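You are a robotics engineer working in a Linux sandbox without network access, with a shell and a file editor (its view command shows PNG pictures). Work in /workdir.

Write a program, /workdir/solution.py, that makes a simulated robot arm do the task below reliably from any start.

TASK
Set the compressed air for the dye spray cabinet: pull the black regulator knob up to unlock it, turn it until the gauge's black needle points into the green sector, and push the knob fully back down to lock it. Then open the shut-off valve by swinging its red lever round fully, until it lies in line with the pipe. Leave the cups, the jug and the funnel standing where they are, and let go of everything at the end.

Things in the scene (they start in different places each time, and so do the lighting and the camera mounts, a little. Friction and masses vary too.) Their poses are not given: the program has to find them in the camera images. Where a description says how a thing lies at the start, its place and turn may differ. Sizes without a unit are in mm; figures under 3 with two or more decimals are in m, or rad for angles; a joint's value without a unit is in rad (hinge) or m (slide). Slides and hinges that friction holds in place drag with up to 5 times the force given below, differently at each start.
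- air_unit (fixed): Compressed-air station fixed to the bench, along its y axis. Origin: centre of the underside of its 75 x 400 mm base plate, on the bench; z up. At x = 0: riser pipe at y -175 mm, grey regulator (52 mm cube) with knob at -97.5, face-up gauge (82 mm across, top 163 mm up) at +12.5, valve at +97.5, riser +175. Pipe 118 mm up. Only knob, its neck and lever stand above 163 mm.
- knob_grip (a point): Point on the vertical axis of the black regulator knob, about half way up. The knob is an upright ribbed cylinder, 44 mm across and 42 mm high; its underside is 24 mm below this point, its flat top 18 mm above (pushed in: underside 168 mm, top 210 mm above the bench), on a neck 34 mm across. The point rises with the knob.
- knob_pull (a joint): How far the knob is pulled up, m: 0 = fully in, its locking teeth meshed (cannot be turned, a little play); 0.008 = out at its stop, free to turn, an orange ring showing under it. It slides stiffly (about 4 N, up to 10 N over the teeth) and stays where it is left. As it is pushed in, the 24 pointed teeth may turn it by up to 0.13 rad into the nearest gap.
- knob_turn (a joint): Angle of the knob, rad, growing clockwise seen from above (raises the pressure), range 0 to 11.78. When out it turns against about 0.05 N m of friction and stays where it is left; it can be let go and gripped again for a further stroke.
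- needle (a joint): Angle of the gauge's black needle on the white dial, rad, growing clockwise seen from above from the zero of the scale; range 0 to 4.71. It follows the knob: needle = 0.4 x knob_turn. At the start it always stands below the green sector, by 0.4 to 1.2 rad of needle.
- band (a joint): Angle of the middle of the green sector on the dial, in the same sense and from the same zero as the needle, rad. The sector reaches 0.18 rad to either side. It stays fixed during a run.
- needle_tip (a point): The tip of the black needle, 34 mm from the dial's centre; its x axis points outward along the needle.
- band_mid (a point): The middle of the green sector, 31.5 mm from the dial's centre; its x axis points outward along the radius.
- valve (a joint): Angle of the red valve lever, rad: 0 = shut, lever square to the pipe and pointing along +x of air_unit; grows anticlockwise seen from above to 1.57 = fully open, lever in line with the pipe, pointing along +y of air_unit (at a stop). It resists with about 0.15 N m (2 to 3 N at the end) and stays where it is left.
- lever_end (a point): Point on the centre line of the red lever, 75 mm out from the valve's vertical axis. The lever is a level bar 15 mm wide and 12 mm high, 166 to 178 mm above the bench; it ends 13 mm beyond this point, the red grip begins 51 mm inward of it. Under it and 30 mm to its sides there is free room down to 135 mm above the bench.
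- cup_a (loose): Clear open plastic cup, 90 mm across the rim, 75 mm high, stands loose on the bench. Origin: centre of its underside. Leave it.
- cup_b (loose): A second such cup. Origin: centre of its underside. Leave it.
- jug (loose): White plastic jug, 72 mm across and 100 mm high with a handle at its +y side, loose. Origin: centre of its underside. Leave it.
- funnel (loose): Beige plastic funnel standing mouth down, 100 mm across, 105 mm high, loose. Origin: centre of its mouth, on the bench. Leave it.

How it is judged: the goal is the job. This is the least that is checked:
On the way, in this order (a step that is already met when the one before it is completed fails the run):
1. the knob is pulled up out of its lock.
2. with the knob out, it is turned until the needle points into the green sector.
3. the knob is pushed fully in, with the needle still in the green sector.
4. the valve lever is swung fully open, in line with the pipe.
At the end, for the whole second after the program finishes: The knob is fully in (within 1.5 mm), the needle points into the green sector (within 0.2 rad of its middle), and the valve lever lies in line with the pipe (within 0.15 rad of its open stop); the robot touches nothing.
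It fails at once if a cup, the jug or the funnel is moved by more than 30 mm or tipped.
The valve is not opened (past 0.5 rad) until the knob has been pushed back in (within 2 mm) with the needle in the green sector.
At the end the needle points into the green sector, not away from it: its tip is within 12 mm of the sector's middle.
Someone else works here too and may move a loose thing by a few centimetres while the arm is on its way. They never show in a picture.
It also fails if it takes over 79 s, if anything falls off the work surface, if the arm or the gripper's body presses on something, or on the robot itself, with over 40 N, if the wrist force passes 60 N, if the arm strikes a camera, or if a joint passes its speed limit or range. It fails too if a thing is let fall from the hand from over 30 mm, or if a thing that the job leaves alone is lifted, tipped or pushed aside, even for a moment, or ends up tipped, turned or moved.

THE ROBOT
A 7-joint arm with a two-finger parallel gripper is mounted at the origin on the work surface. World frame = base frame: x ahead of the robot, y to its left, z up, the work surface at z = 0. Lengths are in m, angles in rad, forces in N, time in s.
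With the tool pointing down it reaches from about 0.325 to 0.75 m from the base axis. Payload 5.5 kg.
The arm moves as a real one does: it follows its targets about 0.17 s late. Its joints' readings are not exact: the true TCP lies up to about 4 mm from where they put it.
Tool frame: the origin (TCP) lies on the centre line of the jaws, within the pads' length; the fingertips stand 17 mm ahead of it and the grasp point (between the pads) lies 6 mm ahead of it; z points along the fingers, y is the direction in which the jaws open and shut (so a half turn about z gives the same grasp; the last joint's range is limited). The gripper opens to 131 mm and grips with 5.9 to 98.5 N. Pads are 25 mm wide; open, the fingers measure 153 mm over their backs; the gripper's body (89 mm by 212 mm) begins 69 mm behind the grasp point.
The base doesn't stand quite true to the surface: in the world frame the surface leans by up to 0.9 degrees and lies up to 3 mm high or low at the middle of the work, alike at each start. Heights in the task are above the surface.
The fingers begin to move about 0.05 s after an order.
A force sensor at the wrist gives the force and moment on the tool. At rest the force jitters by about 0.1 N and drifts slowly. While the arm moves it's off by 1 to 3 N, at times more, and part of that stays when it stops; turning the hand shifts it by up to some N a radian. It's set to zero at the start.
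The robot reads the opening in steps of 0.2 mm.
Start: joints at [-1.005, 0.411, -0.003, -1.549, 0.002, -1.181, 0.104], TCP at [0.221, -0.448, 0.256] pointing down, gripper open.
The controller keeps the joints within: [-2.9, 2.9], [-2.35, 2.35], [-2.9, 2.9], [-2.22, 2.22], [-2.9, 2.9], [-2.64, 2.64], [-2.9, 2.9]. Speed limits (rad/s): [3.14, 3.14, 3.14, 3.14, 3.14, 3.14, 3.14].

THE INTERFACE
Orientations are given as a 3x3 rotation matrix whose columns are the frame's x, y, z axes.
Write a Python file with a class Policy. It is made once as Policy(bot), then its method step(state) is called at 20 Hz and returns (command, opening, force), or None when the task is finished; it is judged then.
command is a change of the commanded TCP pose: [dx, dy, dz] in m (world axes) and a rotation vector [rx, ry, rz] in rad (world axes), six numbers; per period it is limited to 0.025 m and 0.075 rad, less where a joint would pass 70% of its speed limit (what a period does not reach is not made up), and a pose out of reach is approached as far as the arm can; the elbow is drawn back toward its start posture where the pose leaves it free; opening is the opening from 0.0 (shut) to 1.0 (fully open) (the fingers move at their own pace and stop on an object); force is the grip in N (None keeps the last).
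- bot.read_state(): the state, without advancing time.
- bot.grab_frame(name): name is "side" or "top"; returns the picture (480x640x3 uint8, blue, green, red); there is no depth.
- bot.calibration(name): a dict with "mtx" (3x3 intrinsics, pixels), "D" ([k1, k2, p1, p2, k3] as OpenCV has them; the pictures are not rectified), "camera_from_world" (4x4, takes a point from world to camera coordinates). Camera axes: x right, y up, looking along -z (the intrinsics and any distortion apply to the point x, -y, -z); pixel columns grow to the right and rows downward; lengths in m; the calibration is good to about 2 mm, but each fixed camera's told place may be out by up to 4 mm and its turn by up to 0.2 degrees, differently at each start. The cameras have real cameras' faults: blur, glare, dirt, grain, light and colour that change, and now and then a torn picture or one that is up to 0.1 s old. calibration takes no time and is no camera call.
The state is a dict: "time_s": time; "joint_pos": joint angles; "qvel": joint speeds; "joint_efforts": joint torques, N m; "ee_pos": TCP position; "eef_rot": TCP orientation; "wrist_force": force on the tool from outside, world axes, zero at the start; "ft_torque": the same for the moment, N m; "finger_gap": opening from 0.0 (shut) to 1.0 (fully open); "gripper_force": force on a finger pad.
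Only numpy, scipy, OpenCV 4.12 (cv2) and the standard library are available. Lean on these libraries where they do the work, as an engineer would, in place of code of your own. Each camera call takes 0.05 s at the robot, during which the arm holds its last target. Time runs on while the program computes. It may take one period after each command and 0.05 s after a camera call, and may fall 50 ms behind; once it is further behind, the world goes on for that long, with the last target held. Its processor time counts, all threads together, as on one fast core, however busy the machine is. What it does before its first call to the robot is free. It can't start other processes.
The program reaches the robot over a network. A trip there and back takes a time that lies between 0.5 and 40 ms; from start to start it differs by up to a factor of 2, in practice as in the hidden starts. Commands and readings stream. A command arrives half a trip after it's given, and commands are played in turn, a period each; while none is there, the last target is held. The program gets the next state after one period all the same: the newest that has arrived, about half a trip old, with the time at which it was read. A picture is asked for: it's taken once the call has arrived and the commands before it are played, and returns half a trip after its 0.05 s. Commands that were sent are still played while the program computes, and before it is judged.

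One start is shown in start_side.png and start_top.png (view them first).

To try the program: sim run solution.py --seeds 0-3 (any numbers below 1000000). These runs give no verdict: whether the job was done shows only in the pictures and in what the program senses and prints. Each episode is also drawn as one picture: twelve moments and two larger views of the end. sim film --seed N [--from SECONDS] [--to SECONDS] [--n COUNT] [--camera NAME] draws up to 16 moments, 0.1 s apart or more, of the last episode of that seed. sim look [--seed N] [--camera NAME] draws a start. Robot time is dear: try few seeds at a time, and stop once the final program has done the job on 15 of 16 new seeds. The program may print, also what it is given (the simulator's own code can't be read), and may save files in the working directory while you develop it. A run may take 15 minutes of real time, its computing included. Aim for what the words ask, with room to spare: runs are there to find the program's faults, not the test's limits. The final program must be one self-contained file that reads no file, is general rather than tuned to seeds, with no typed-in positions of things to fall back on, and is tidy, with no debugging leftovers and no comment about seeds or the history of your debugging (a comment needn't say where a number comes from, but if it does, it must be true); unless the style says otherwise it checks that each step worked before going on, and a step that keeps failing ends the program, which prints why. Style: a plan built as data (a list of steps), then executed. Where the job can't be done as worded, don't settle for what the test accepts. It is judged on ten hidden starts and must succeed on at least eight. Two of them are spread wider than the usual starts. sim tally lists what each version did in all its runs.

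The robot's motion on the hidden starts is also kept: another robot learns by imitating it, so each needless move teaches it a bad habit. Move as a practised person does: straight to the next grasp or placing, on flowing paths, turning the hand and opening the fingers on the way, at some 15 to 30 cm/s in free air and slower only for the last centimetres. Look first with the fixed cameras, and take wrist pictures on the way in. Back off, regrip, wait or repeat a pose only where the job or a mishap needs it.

View /workdir/start_side.png

View /workdir/start_top.png

```bash
cd /workdir; ls -la; sim --help; nproc; python3 -c "import cv2,scipy,numpy;print(cv2.__version__,scipy.__version__,numpy.__version__)"
```

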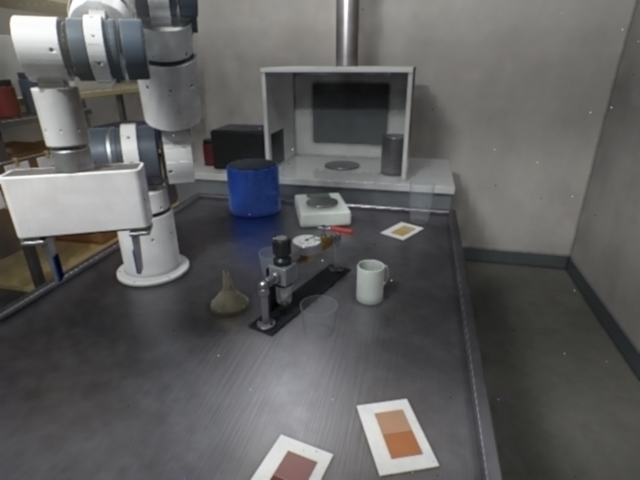

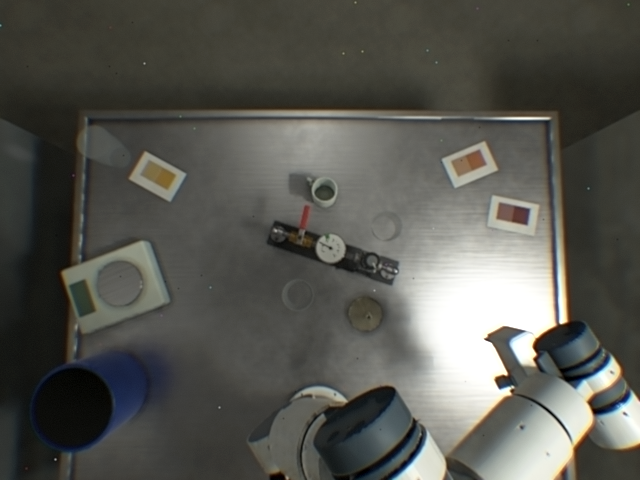

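```text
total 660
drwxr-xr-x  3 agent agent   4096 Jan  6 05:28 .
drwxr-xr-x 23 root  root    4096 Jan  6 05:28 ..
drwxr-xr-x  2 agent agent   4096 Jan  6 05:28 pics
-rw-r--r--  1 agent agent 319375 Jan  1  1970 start_side.png
-rw-r--r--  1 agent agent 342877 Jan  1  1970 start_top.png
usage: sim [-h] {run,look,film,tally} ...

positional arguments:
  {run,look,film,tally}

options:
  -h, --help            show this help message and exit
4
4.12.0 1.16.1 2.3.5
```

```bash
cd /workdir; for c in run look film tally; do sim $c --help; done; ls pics; python3 -c "
import cv2
a=cv2.imread('start_top.png');b=cv2.imread('start_side.png')
cv2.imwrite('z.png',cv2.vconcat([cv2.resize(a[195:295,255:415],None,fx=7,fy=7,interpolation=cv2.INTER_CUBIC),cv2.resize(b[220:340,220:380],None,fx=7,fy=7,interpolation=cv2.INTER_CUBIC)]))"
```

View /workdir/z.png

```text
usage: sim run [-h] [--seeds SEEDS] [--film] program

positional arguments:
  program

options:
  -h, --help     show this help message and exit
  --seeds SEEDS
  --film
usage: sim look [-h] [--seed SEED] [--camera CAMERA]

options:
  -h, --help       show this help message and exit
  --seed SEED
  --camera CAMERA
usage: sim film [-h] [--seed SEED] [--from START] [--to STOP] [--n N]
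                [--camera CAMERA]

options:
  -h, --help       show this help message and exit
  --seed SEED
  --from START
  --to STOP
  --n N
  --camera CAMERA
usage: sim tally [-h] [program]

positional arguments:
  program

options:
  -h, --help  show this help message and exit
```

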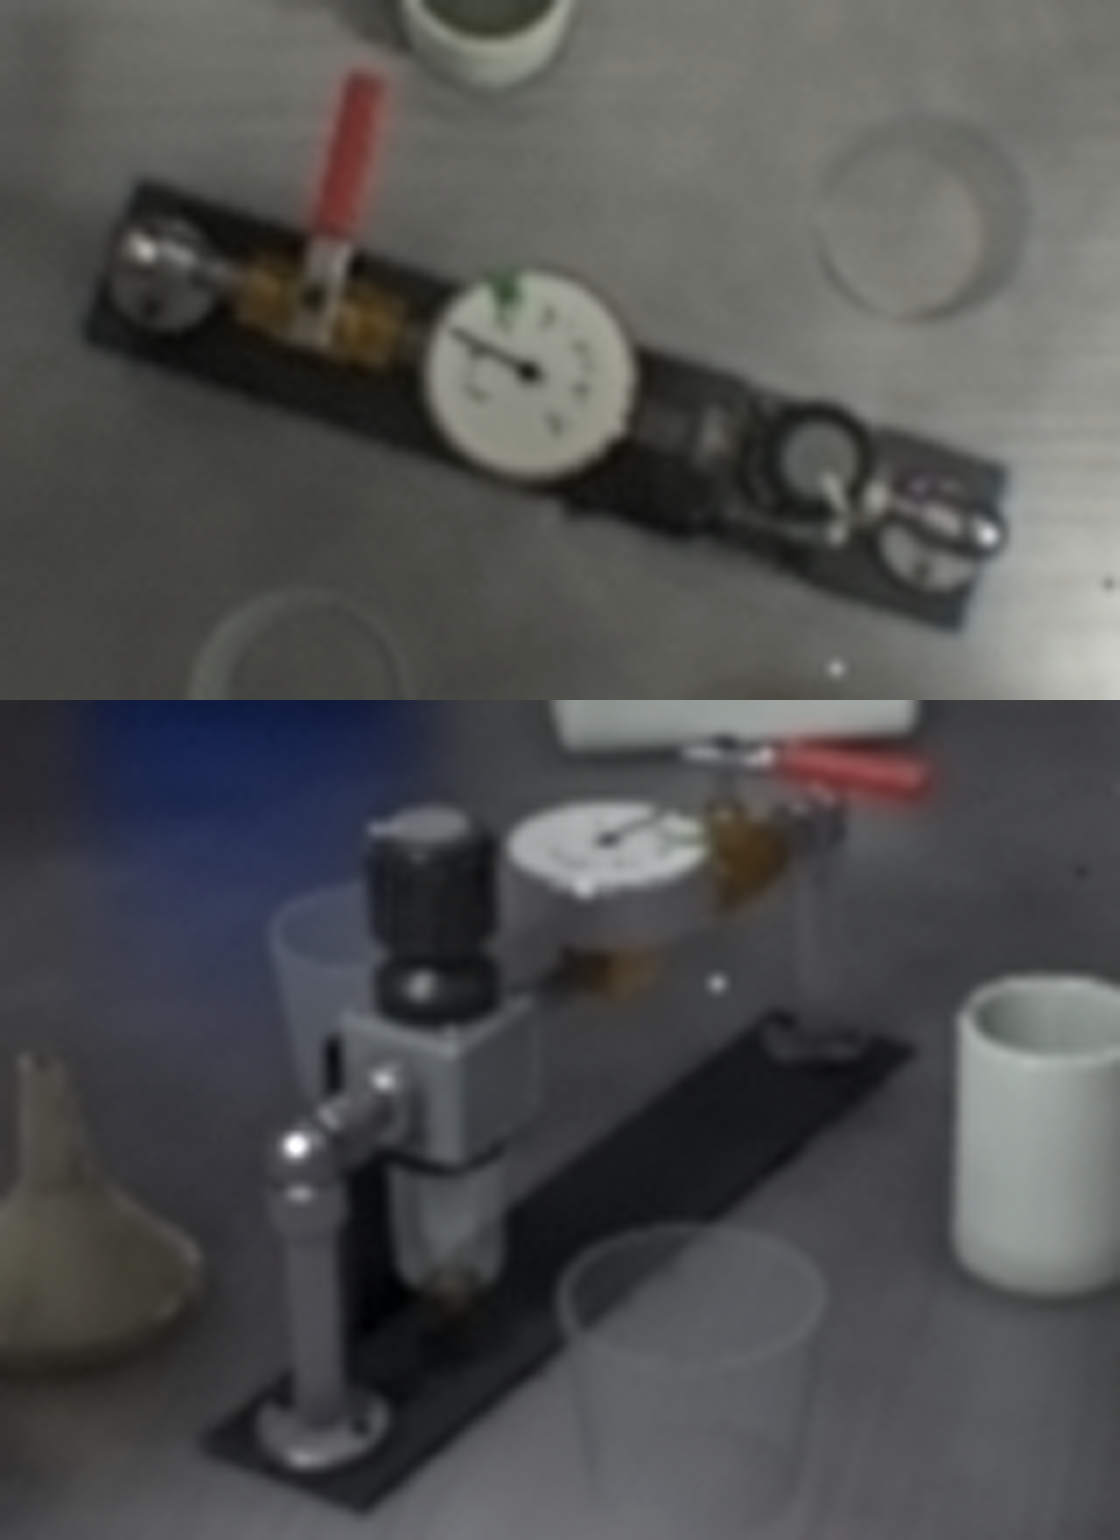

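```bash
cd /workdir; mkdir -p data; cat > probe.py <<'E'
import numpy as np, pickle, time
class Policy:
    def __init__(s,bot):
        s.b=bot
    def step(s,st):
        d={'st':st,'cal':{n:s.b.calibration(n) for n in('top','side')}}
        d['top']=[s.b.grab_frame('top') for i in range(4)]
        d['side']=[s.b.grab_frame('side') for i in range(3)]
        n='data/p%d.pkl'%time.time_ns()
        pickle.dump(d,open(n,'wb'))
        print(n,s.b.read_state()['time_s'])
        return None
E
time sim run probe.py --seeds 0-11; ls data pics; python3 -c "
import pickle,glob,numpy as np
np.set_printoptions(precision=4,suppress=True)
for f in sorted(glob.glob('data/*.pkl'))[:2]:
    d=pickle.load(open(f,'rb'));print(d['st'],d['cal'])
    for c in d['cal'].values(): print(np.linalg.inv(c['camera_from_world']))"
```

```text
seed 0: ran (1.7 s)
  peaks (forces smoothed over 0.04 s; joint_speed as a share of its limit): {'wrist_N': 0.14, 'joint_speed': 0.0}
  printed:
    data/p1799213381273190300.pkl 0.4
seed 1: ran (1.68 s)
  peaks (forces smoothed over 0.04 s; joint_speed as a share of its limit): {'wrist_N': 0.14, 'joint_speed': 0.0}
  printed:
    data/p1799213381248301002.pkl 0.3833
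seed 2: ran (1.68 s)
  peaks (forces smoothed over 0.04 s; joint_speed as a share of its limit): {'wrist_N': 0.14, 'joint_speed': 0.0}
  printed:
    data/p1799213381117659519.pkl 0.3833
seed 3: ran (1.7 s)
  peaks (forces smoothed over 0.04 s; joint_speed as a share of its limit): {'wrist_N': 0.14, 'joint_speed': 0.0}
  printed:
    data/p1799213380860467675.pkl 0.4
seed 4: ran (1.68 s)
  peaks (forces smoothed over 0.04 s; joint_speed as a share of its limit): {'wrist_N': 0.14, 'joint_speed': 0.0}
  printed:
    data/p1799213385908137565.pkl 0.3833
seed 5: ran (1.67 s)
  peaks (forces smoothed over 0.04 s; joint_speed as a share of its limit): {'wrist_N': 0.14, 'joint_speed': 0.0}
  printed:
    data/p1799213386450558163.pkl 0.375
seed 6: ran (1.67 s)
  peaks (forces smoothed over 0.04 s; joint_speed as a share of its limit): {'wrist_N': 0.14, 'joint_speed': 0.0}
  printed:
    data/p1799213386089739225.pkl 0.375
seed 7: ran (1.68 s)
  peaks (forces smoothed over 0.04 s; joint_speed as a share of its limit): {'wrist_N': 0.14, 'joint_speed': 0.0}
  printed:
    data/p1799213386586035010.pkl 0.3833
seed 8: ran (1.69 s)
  peaks (forces smoothed over 0.04 s; joint_speed as a share of its limit): {'wrist_N': 0.14, 'joint_speed': 0.0}
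  printed:
    data/p1799213390916036917.pkl 0.3917
seed 9: ran (1.68 s)
  peaks (forces smoothed over 0.04 s; joint_speed as a share of its limit): {'wrist_N': 0.14, 'joint_speed': 0.0}
  printed:
    data/p1799213391400046903.pkl 0.3833
seed 10: ran (1.68 s)
  peaks (forces smoothed over 0.04 s; joint_speed as a share of its limit): {'wrist_N': 0.14, 'joint_speed': 0.0}
  printed:
    data/p1799213392039108110.pkl 0.3833
seed 11: ran (1.67 s)
  peaks (forces smoothed over 0.04 s; joint_speed as a share of its limit): {'wrist_N': 0.14, 'joint_speed': 0.0}
  printed:
    data/p1799213392011639381.pkl 0.375
12 run
data:
p1799213380860467675.pkl
p1799213381117659519.pkl
p1799213381248301002.pkl
p1799213381273190300.pkl
p1799213385908137565.pkl
p1799213386089739225.pkl
p1799213386450558163.pkl
p1799213386586035010.pkl
p1799213390916036917.pkl
p1799213391400046903.pkl
p1799213392011639381.pkl
p1799213392039108110.pkl

pics:
{'time_s': 0.0, 'joint_pos': array([-1.0053,  0.4115, -0.0021, -1.5492,  0.0028, -1.181 ,  0.1039]), 'qvel': array([ 0.0009,  0.0012, -0.0003, -0.0007,  0.0005, -0.0016, -0.0001]), 'joint_efforts': array([ -0.2327, -84.1879,  -5.2094,  29.7834,  -1.8979,  -0.0622,
         0.0105]), 'ee_pos': array([ 0.222 , -0.448 ,  0.2552]), 'eef_rot': array([[ 0.4427, -0.8967,  0.0014],
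       [-0.8967, -0.4427,  0.0011],
       [-0.0004, -0.0017, -1.    ]]), 'wrist_force': array([0., 0., 0.]), 'ft_torque': array([-0.0043, -0.006 , -0.0091]), 'gripper_force': 0.0, 'finger_gap': 1.0006254767353164} {'top': {'mtx': array([[426.16,   0.  , 319.5 ],
       [  0.  , 426.16, 239.5 ],
       [  0.  ,   0.  ,   1.  ]]), 'D': array([-0.05,  0.06,  0.  ,  0.  ,  0.  ]), 'camera_from_world': array([[ 0.0234, -0.9997, -0.0063,  0.0101],
       [ 0.9976,  0.023 ,  0.0656, -0.5246],
       [-0.0654, -0.0078,  0.9978, -1.2638],
       [ 0.    ,  0.    ,  0.    ,  1.    ]])}, 'side': {'mtx': array([[425.72,   0.  , 319.5 ],
       [  0.  , 425.72, 239.5 ],
       [  0.  ,   0.  ,   1.  ]]), 'D': array([-0.05,  0.06,  0.  ,  0.  ,  0.  ]), 'camera_from_world': array([[ 0.9679,  0.2506,  0.018 , -0.5081],
       [-0.1143,  0.3754,  0.9198, -0.0684],
       [ 0.2238, -0.8923,  0.392 , -1.2914],
       [ 0.    ,  0.    ,  0.    ,  1.    ]])}}
[[ 0.0234  0.9976 -0.0654  0.4405]
 [-0.9997  0.023  -0.0078  0.0122]
 [-0.0063  0.0656  0.9978  1.2955]
 [ 0.      0.      0.      1.    ]]
[[ 0.9679 -0.1143  0.2238  0.773 ]
 [ 0.2506  0.3754 -0.8923 -0.9993]
 [ 0.018   0.9198  0.392   0.5783]
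 [ 0.      0.      0.      1.    ]]
{'time_s': 0.0, 'joint_pos': array([-1.0053,  0.4115, -0.0021, -1.5492,  0.0027, -1.181 ,  0.1039]), 'qvel': array([ 0.0025,  0.0006,  0.0022, -0.0014,  0.002 ,  0.0011,  0.0003]), 'joint_efforts': array([ -0.2424, -84.192 ,  -5.2144,  29.7921,  -1.8976,  -0.0677,
        -0.0016]), 'ee_pos': array([ 0.222 , -0.448 ,  0.2552]), 'eef_rot': array([[ 0.4428, -0.8966,  0.0014],
       [-0.8966, -0.4428,  0.0011],
       [-0.0003, -0.0017, -1.    ]]), 'wrist_force': array([0., 0., 0.]), 'ft_torque': array([ 0.0016,  0.0085, -0.0046]), 'gripper_force': 0.0, 'finger_gap': 1.0006254767353164} {'top': {'mtx': array([[426.16,   0.  , 319.5 ],
       [  0.  , 426.16, 239.5 ],
       [  0.  ,   0.  ,   1.  ]]), 'D': array([-0.05,  0.06,  0.  ,  0.  ,  0.  ]), 'camera_from_world': array([[ 0.0146, -0.9994,  0.03  , -0.0159],
       [ 0.9954,  0.0174,  0.0943, -0.5478],
       [-0.0948,  0.0285,  0.9951, -1.248 ],
       [ 0.    ,  0.    ,  0.    ,  1.    ]])}, 'side': {'mtx': array([[425.72,   0.  , 319.5 ],
       [  0.  , 425.72, 239.5 ],
       [  0.  ,   0.  ,   1.  ]]), 'D': array([-0.05,  0.06,  0.  ,  0.  ,  0.  ]), 'camera_from_world': array([[ 0.9687,  0.2471,  0.022 , -0.5291],
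       [-0.125 ,  0.4097,  0.9036, -0.0452],
       [ 0.2142, -0.8781,  0.4278, -1.3132],
       [ 0.    ,  0.    ,  0.    ,  1.    ]])}}
[[ 0.0146  0.9954 -0.0948  0.4272]
 [-0.9994  0.0174  0.0285  0.0291]
 [ 0.03    0.0943  0.9951  1.294 ]
 [ 0.      0.      0.      1.    ]]
[[ 0.9687 -0.125   0.2142  0.7882]
 [ 0.2471  0.4097 -0.8781 -1.0039]
 [ 0.022   0.9036  0.4278  0.6143]
 [ 0.      0.      0.      1.    ]]

real	0m16.280s
user	0m0.018s
sys	0m0.007s
```

```bash
cd /workdir; ls pics/*; python3 -c "
import pickle,glob,numpy as np,cv2
D=[pickle.load(open(f,'rb')) for f in sorted(glob.glob('data/*.pkl'))]
for n in('top','side'):
  ims=[d[n][0] for d in D]
  cv2.imwrite(n+'.png',cv2.vconcat([cv2.hconcat(ims[i:i+3]) for i in range(0,12,3)]))"
```

View /workdir/top.png

View /workdir/side.png

```text
ls: cannot access 'pics/*': No such file or directory
```

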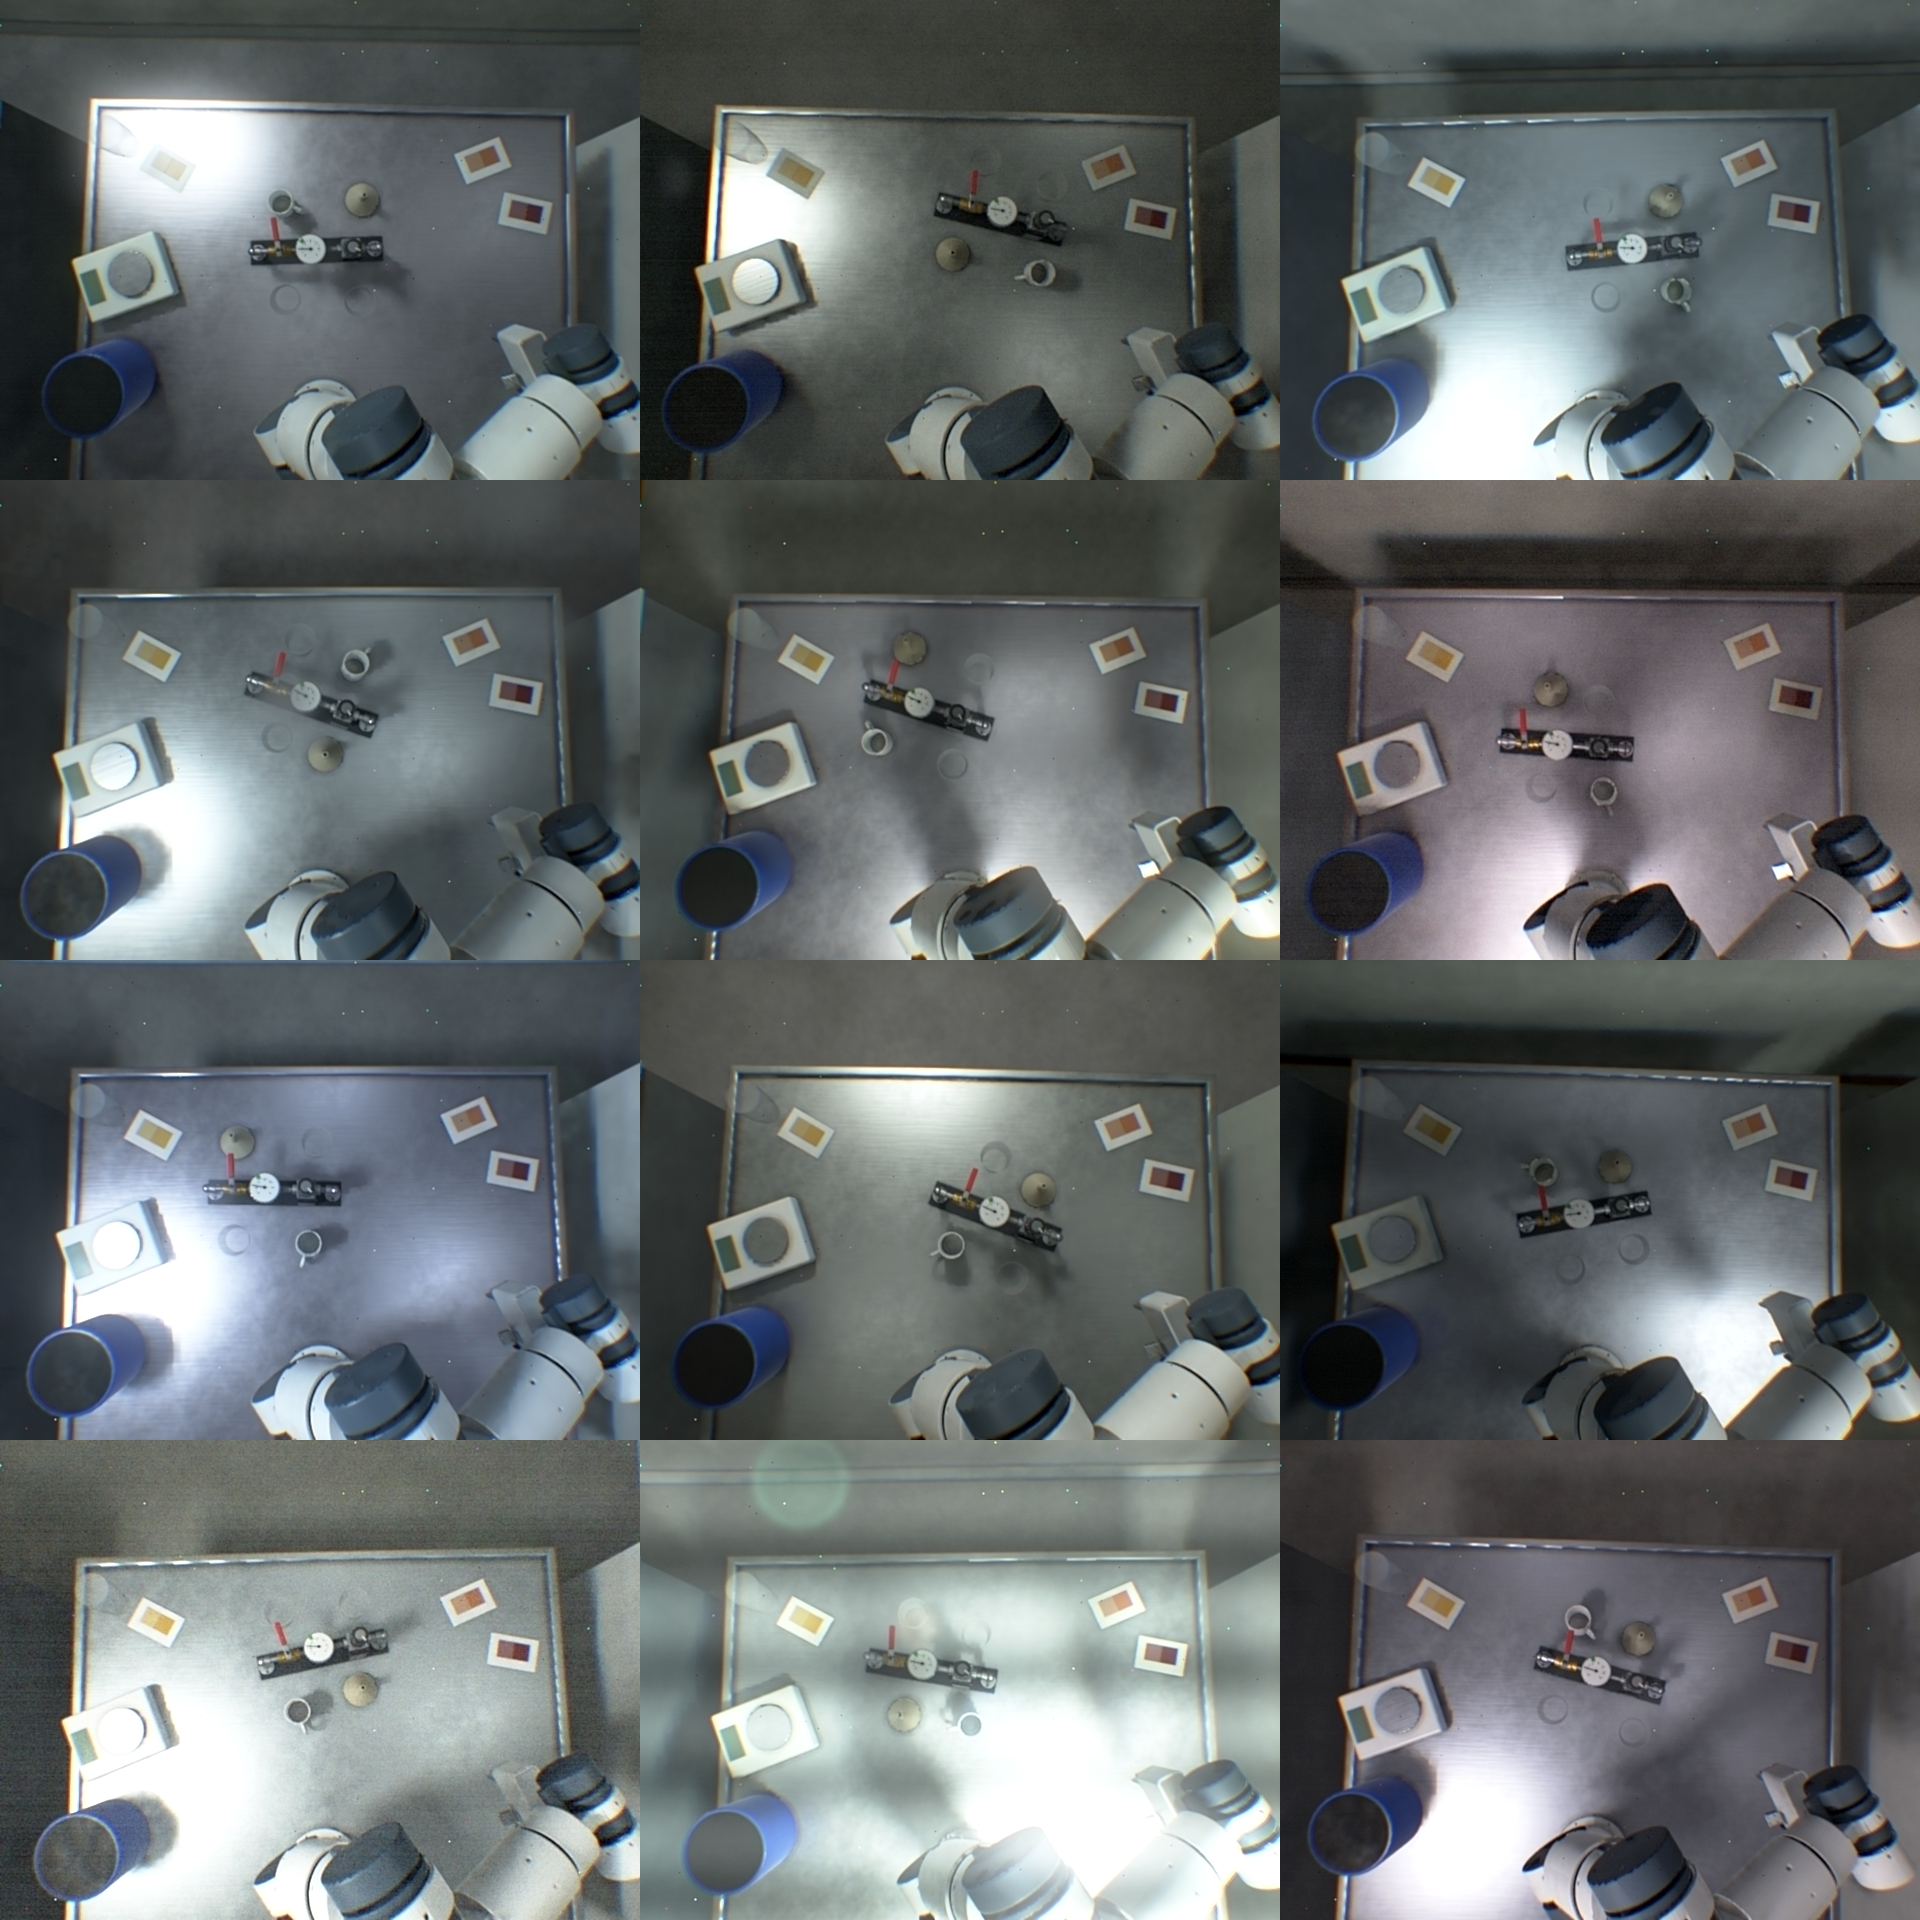

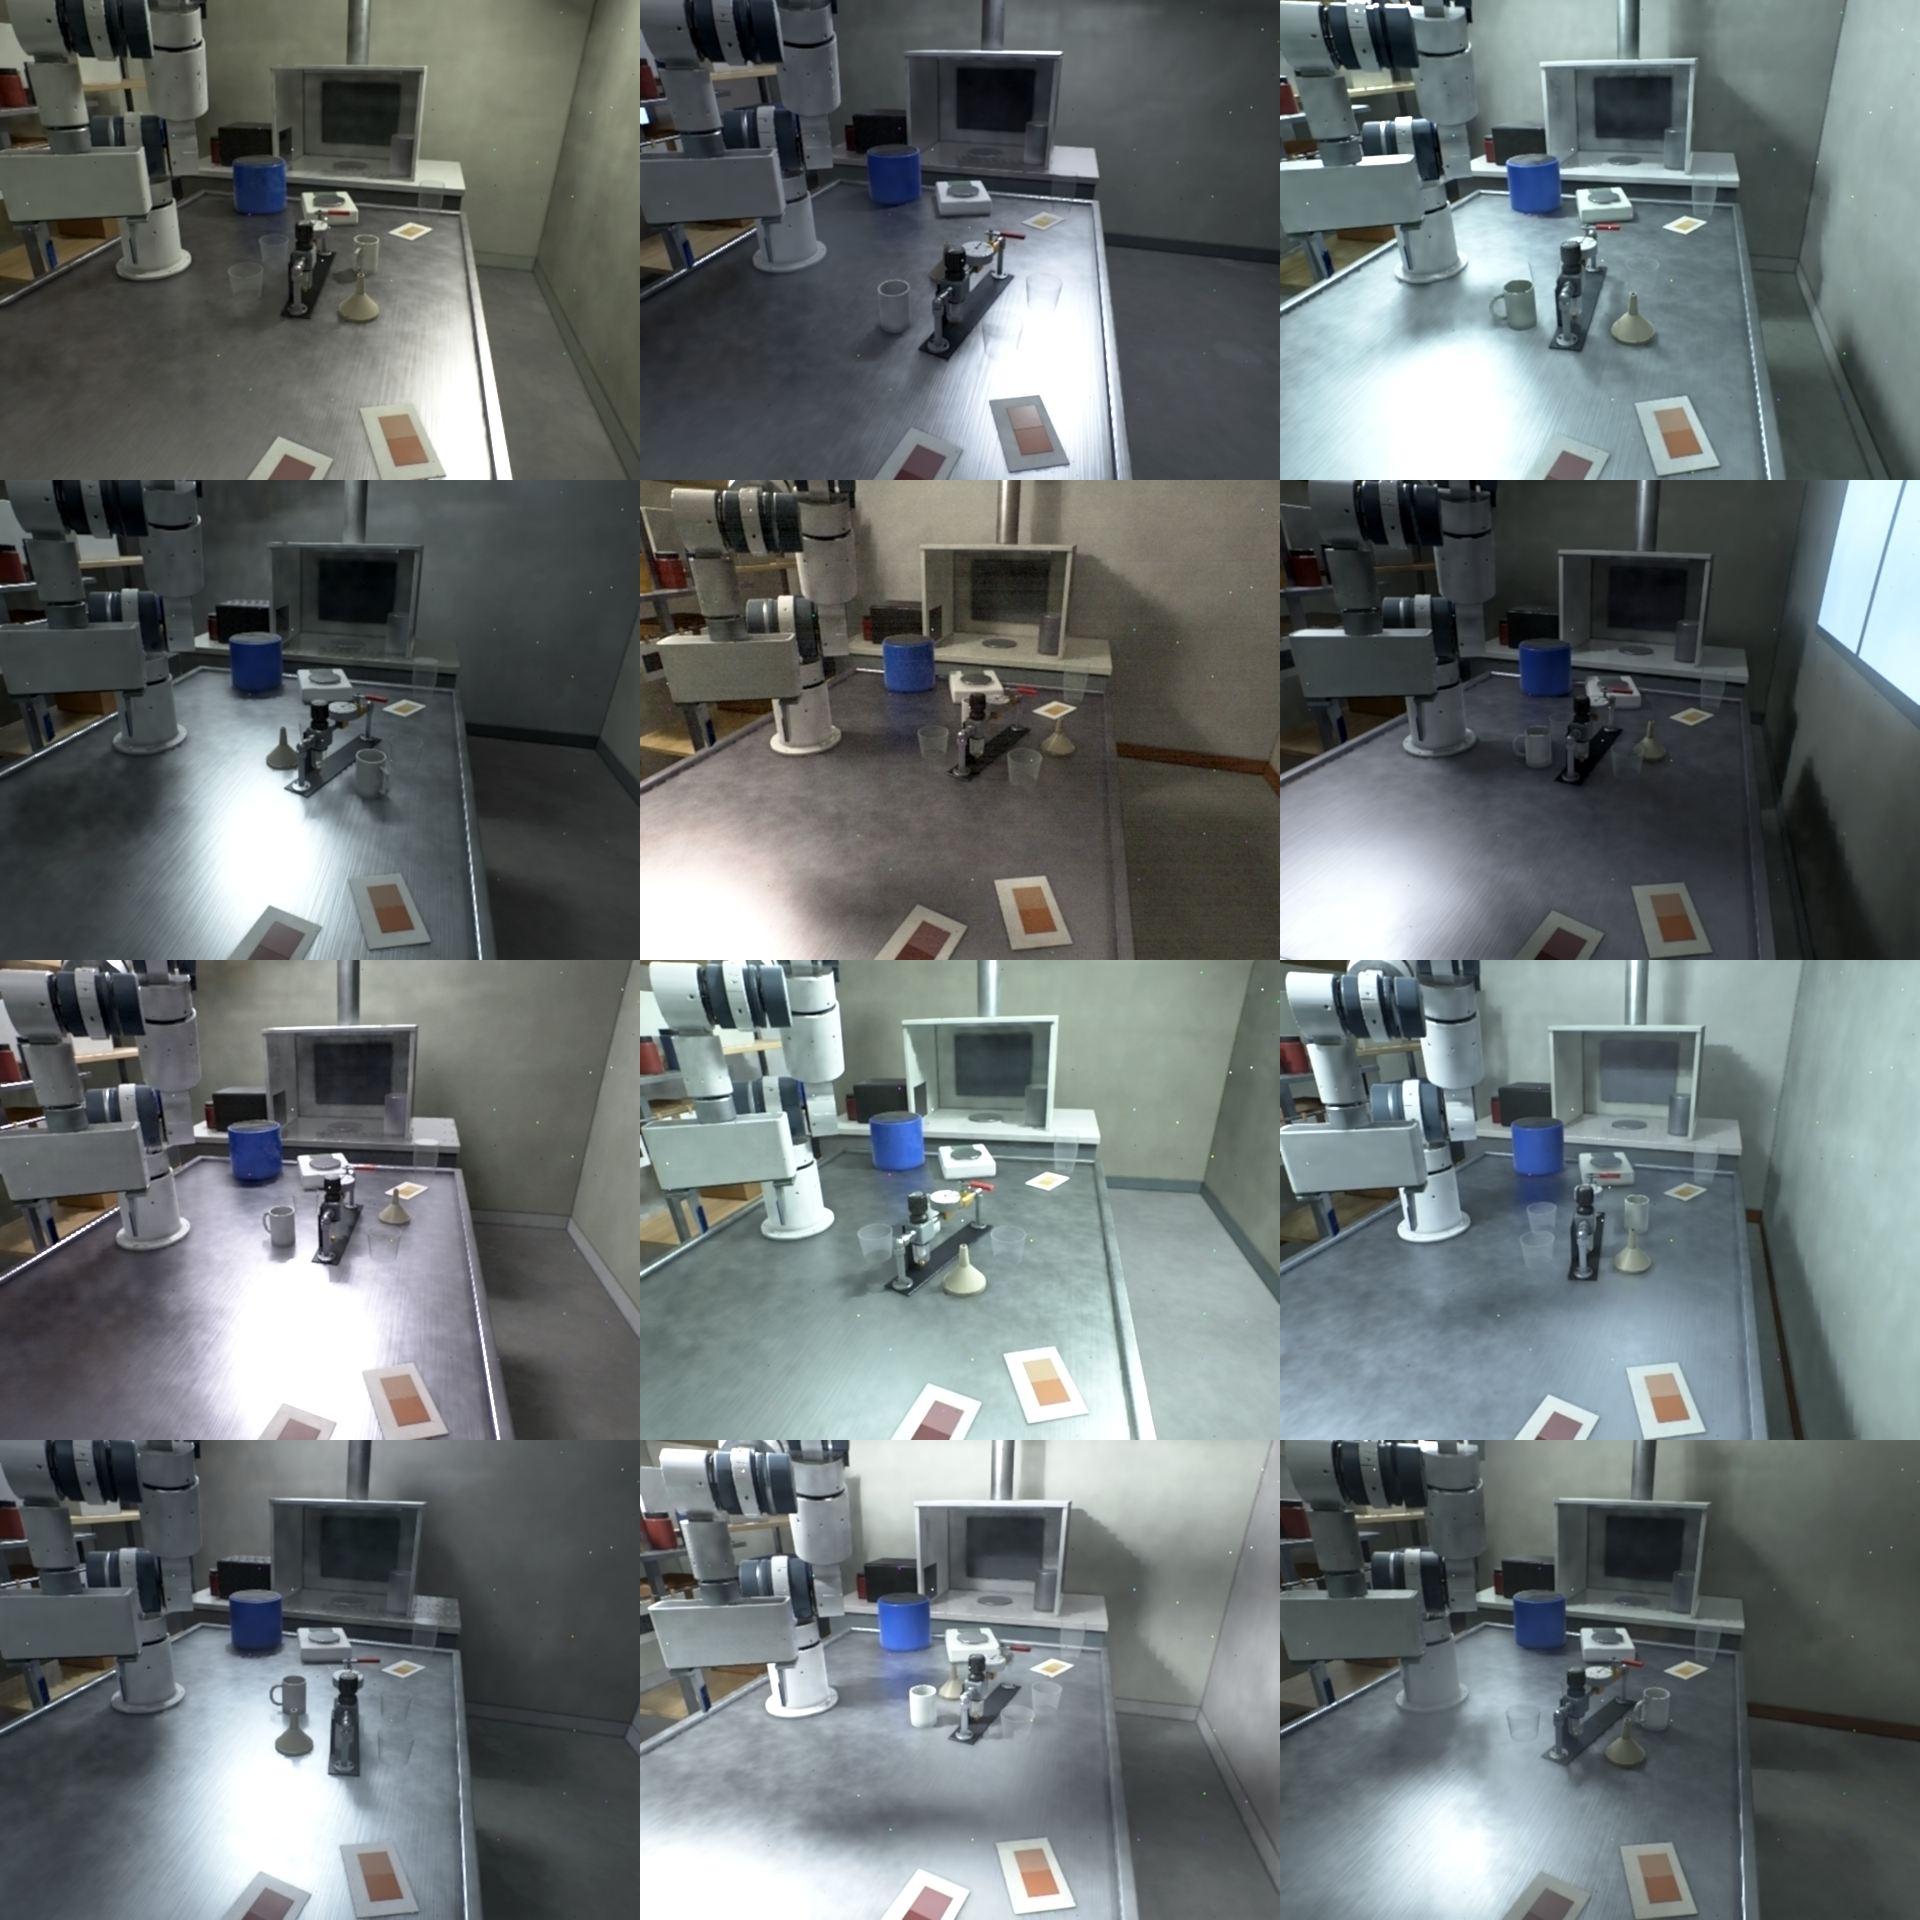

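```bash
cd /workdir; cat > v1.py <<'E'
import pickle,glob,numpy as np,cv2
D=[pickle.load(open(f,'rb')) for f in sorted(glob.glob('data/*.pkl'))]
C=[(311,248),(362,211),(352,248),(305,216),(280,222),(277,264),(264,227),(354,252),(299,254),(319,207),(282,224),(315,231)]
ims=[];ds=[]
for d,(u,v) in zip(D,C):
    m=np.median(d['top'],0).astype(np.uint8)
    ims.append(cv2.resize(m[v-48:v+42,u-75:u+85],None,fx=4,fy=4,interpolation=cv2.INTER_CUBIC))
    ds.append(cv2.resize(m[v-20:v+20,u-20:u+20],None,fx=10,fy=10,interpolation=cv2.INTER_CUBIC))
    g=[cv2.cvtColor(f,cv2.COLOR_BGR2GRAY).astype(np.float32)[100:350,150:500] for f in d['top']]
    print([np.round(cv2.phaseCorrelate(g[0],x)[0],2).tolist() for x in g[1:]],[round(float(x.mean()),1) for x in g])
cv2.imwrite('z.png',cv2.vconcat([cv2.hconcat(ims[i:i+3]) for i in range(0,12,3)]))
cv2.imwrite('z2.png',cv2.vconcat([cv2.hconcat(ds[i:i+4]) for i in range(0,12,4)]))
E
python3 v1.py
```

View /workdir/z.png

View /workdir/z2.png

```text
[[0.01, 0.0], [-0.0, -0.0], [0.01, -0.01]] [127.2, 125.6, 125.6, 125.6]
[[-0.03, -0.0], [-0.03, -0.0], [-0.01, -0.01]] [96.1, 106.5, 99.1, 97.3]
[[-0.01, 0.0], [-0.0, -0.01], [-0.02, 0.01]] [120.3, 125.3, 120.8, 125.3]
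[[-0.01, -0.0], [-0.0, 0.01], [0.0, -0.01]] [122.7, 120.9, 122.7, 124.2]
[[-0.0, -0.01], [0.01, 0.0], [0.01, -0.0]] [107.0, 106.9, 106.6, 106.7]
[[-0.0, -0.01], [0.01, -0.01], [-0.0, -0.01]] [107.5, 106.8, 108.0, 111.1]
[[-0.01, -0.01], [-0.02, 0.02], [0.0, 0.0]] [137.2, 137.2, 140.4, 137.2]
[[0.01, 0.01], [0.01, 0.01], [0.01, 0.01]] [125.5, 125.5, 125.5, 132.3]
[[0.01, 0.01], [-0.02, -0.0], [-0.0, -0.01]] [84.2, 85.1, 83.9, 85.2]
[[0.01, -0.0], [-0.01, 0.01], [-0.01, 0.02]] [178.1, 166.6, 178.4, 171.1]
[[0.02, -0.04], [0.0, 0.01], [0.02, -0.0]] [188.4, 188.4, 187.0, 186.8]
[[-0.01, -0.02], [-0.01, -0.01], [-0.0, -0.02]] [112.5, 112.6, 112.6, 112.7]
```

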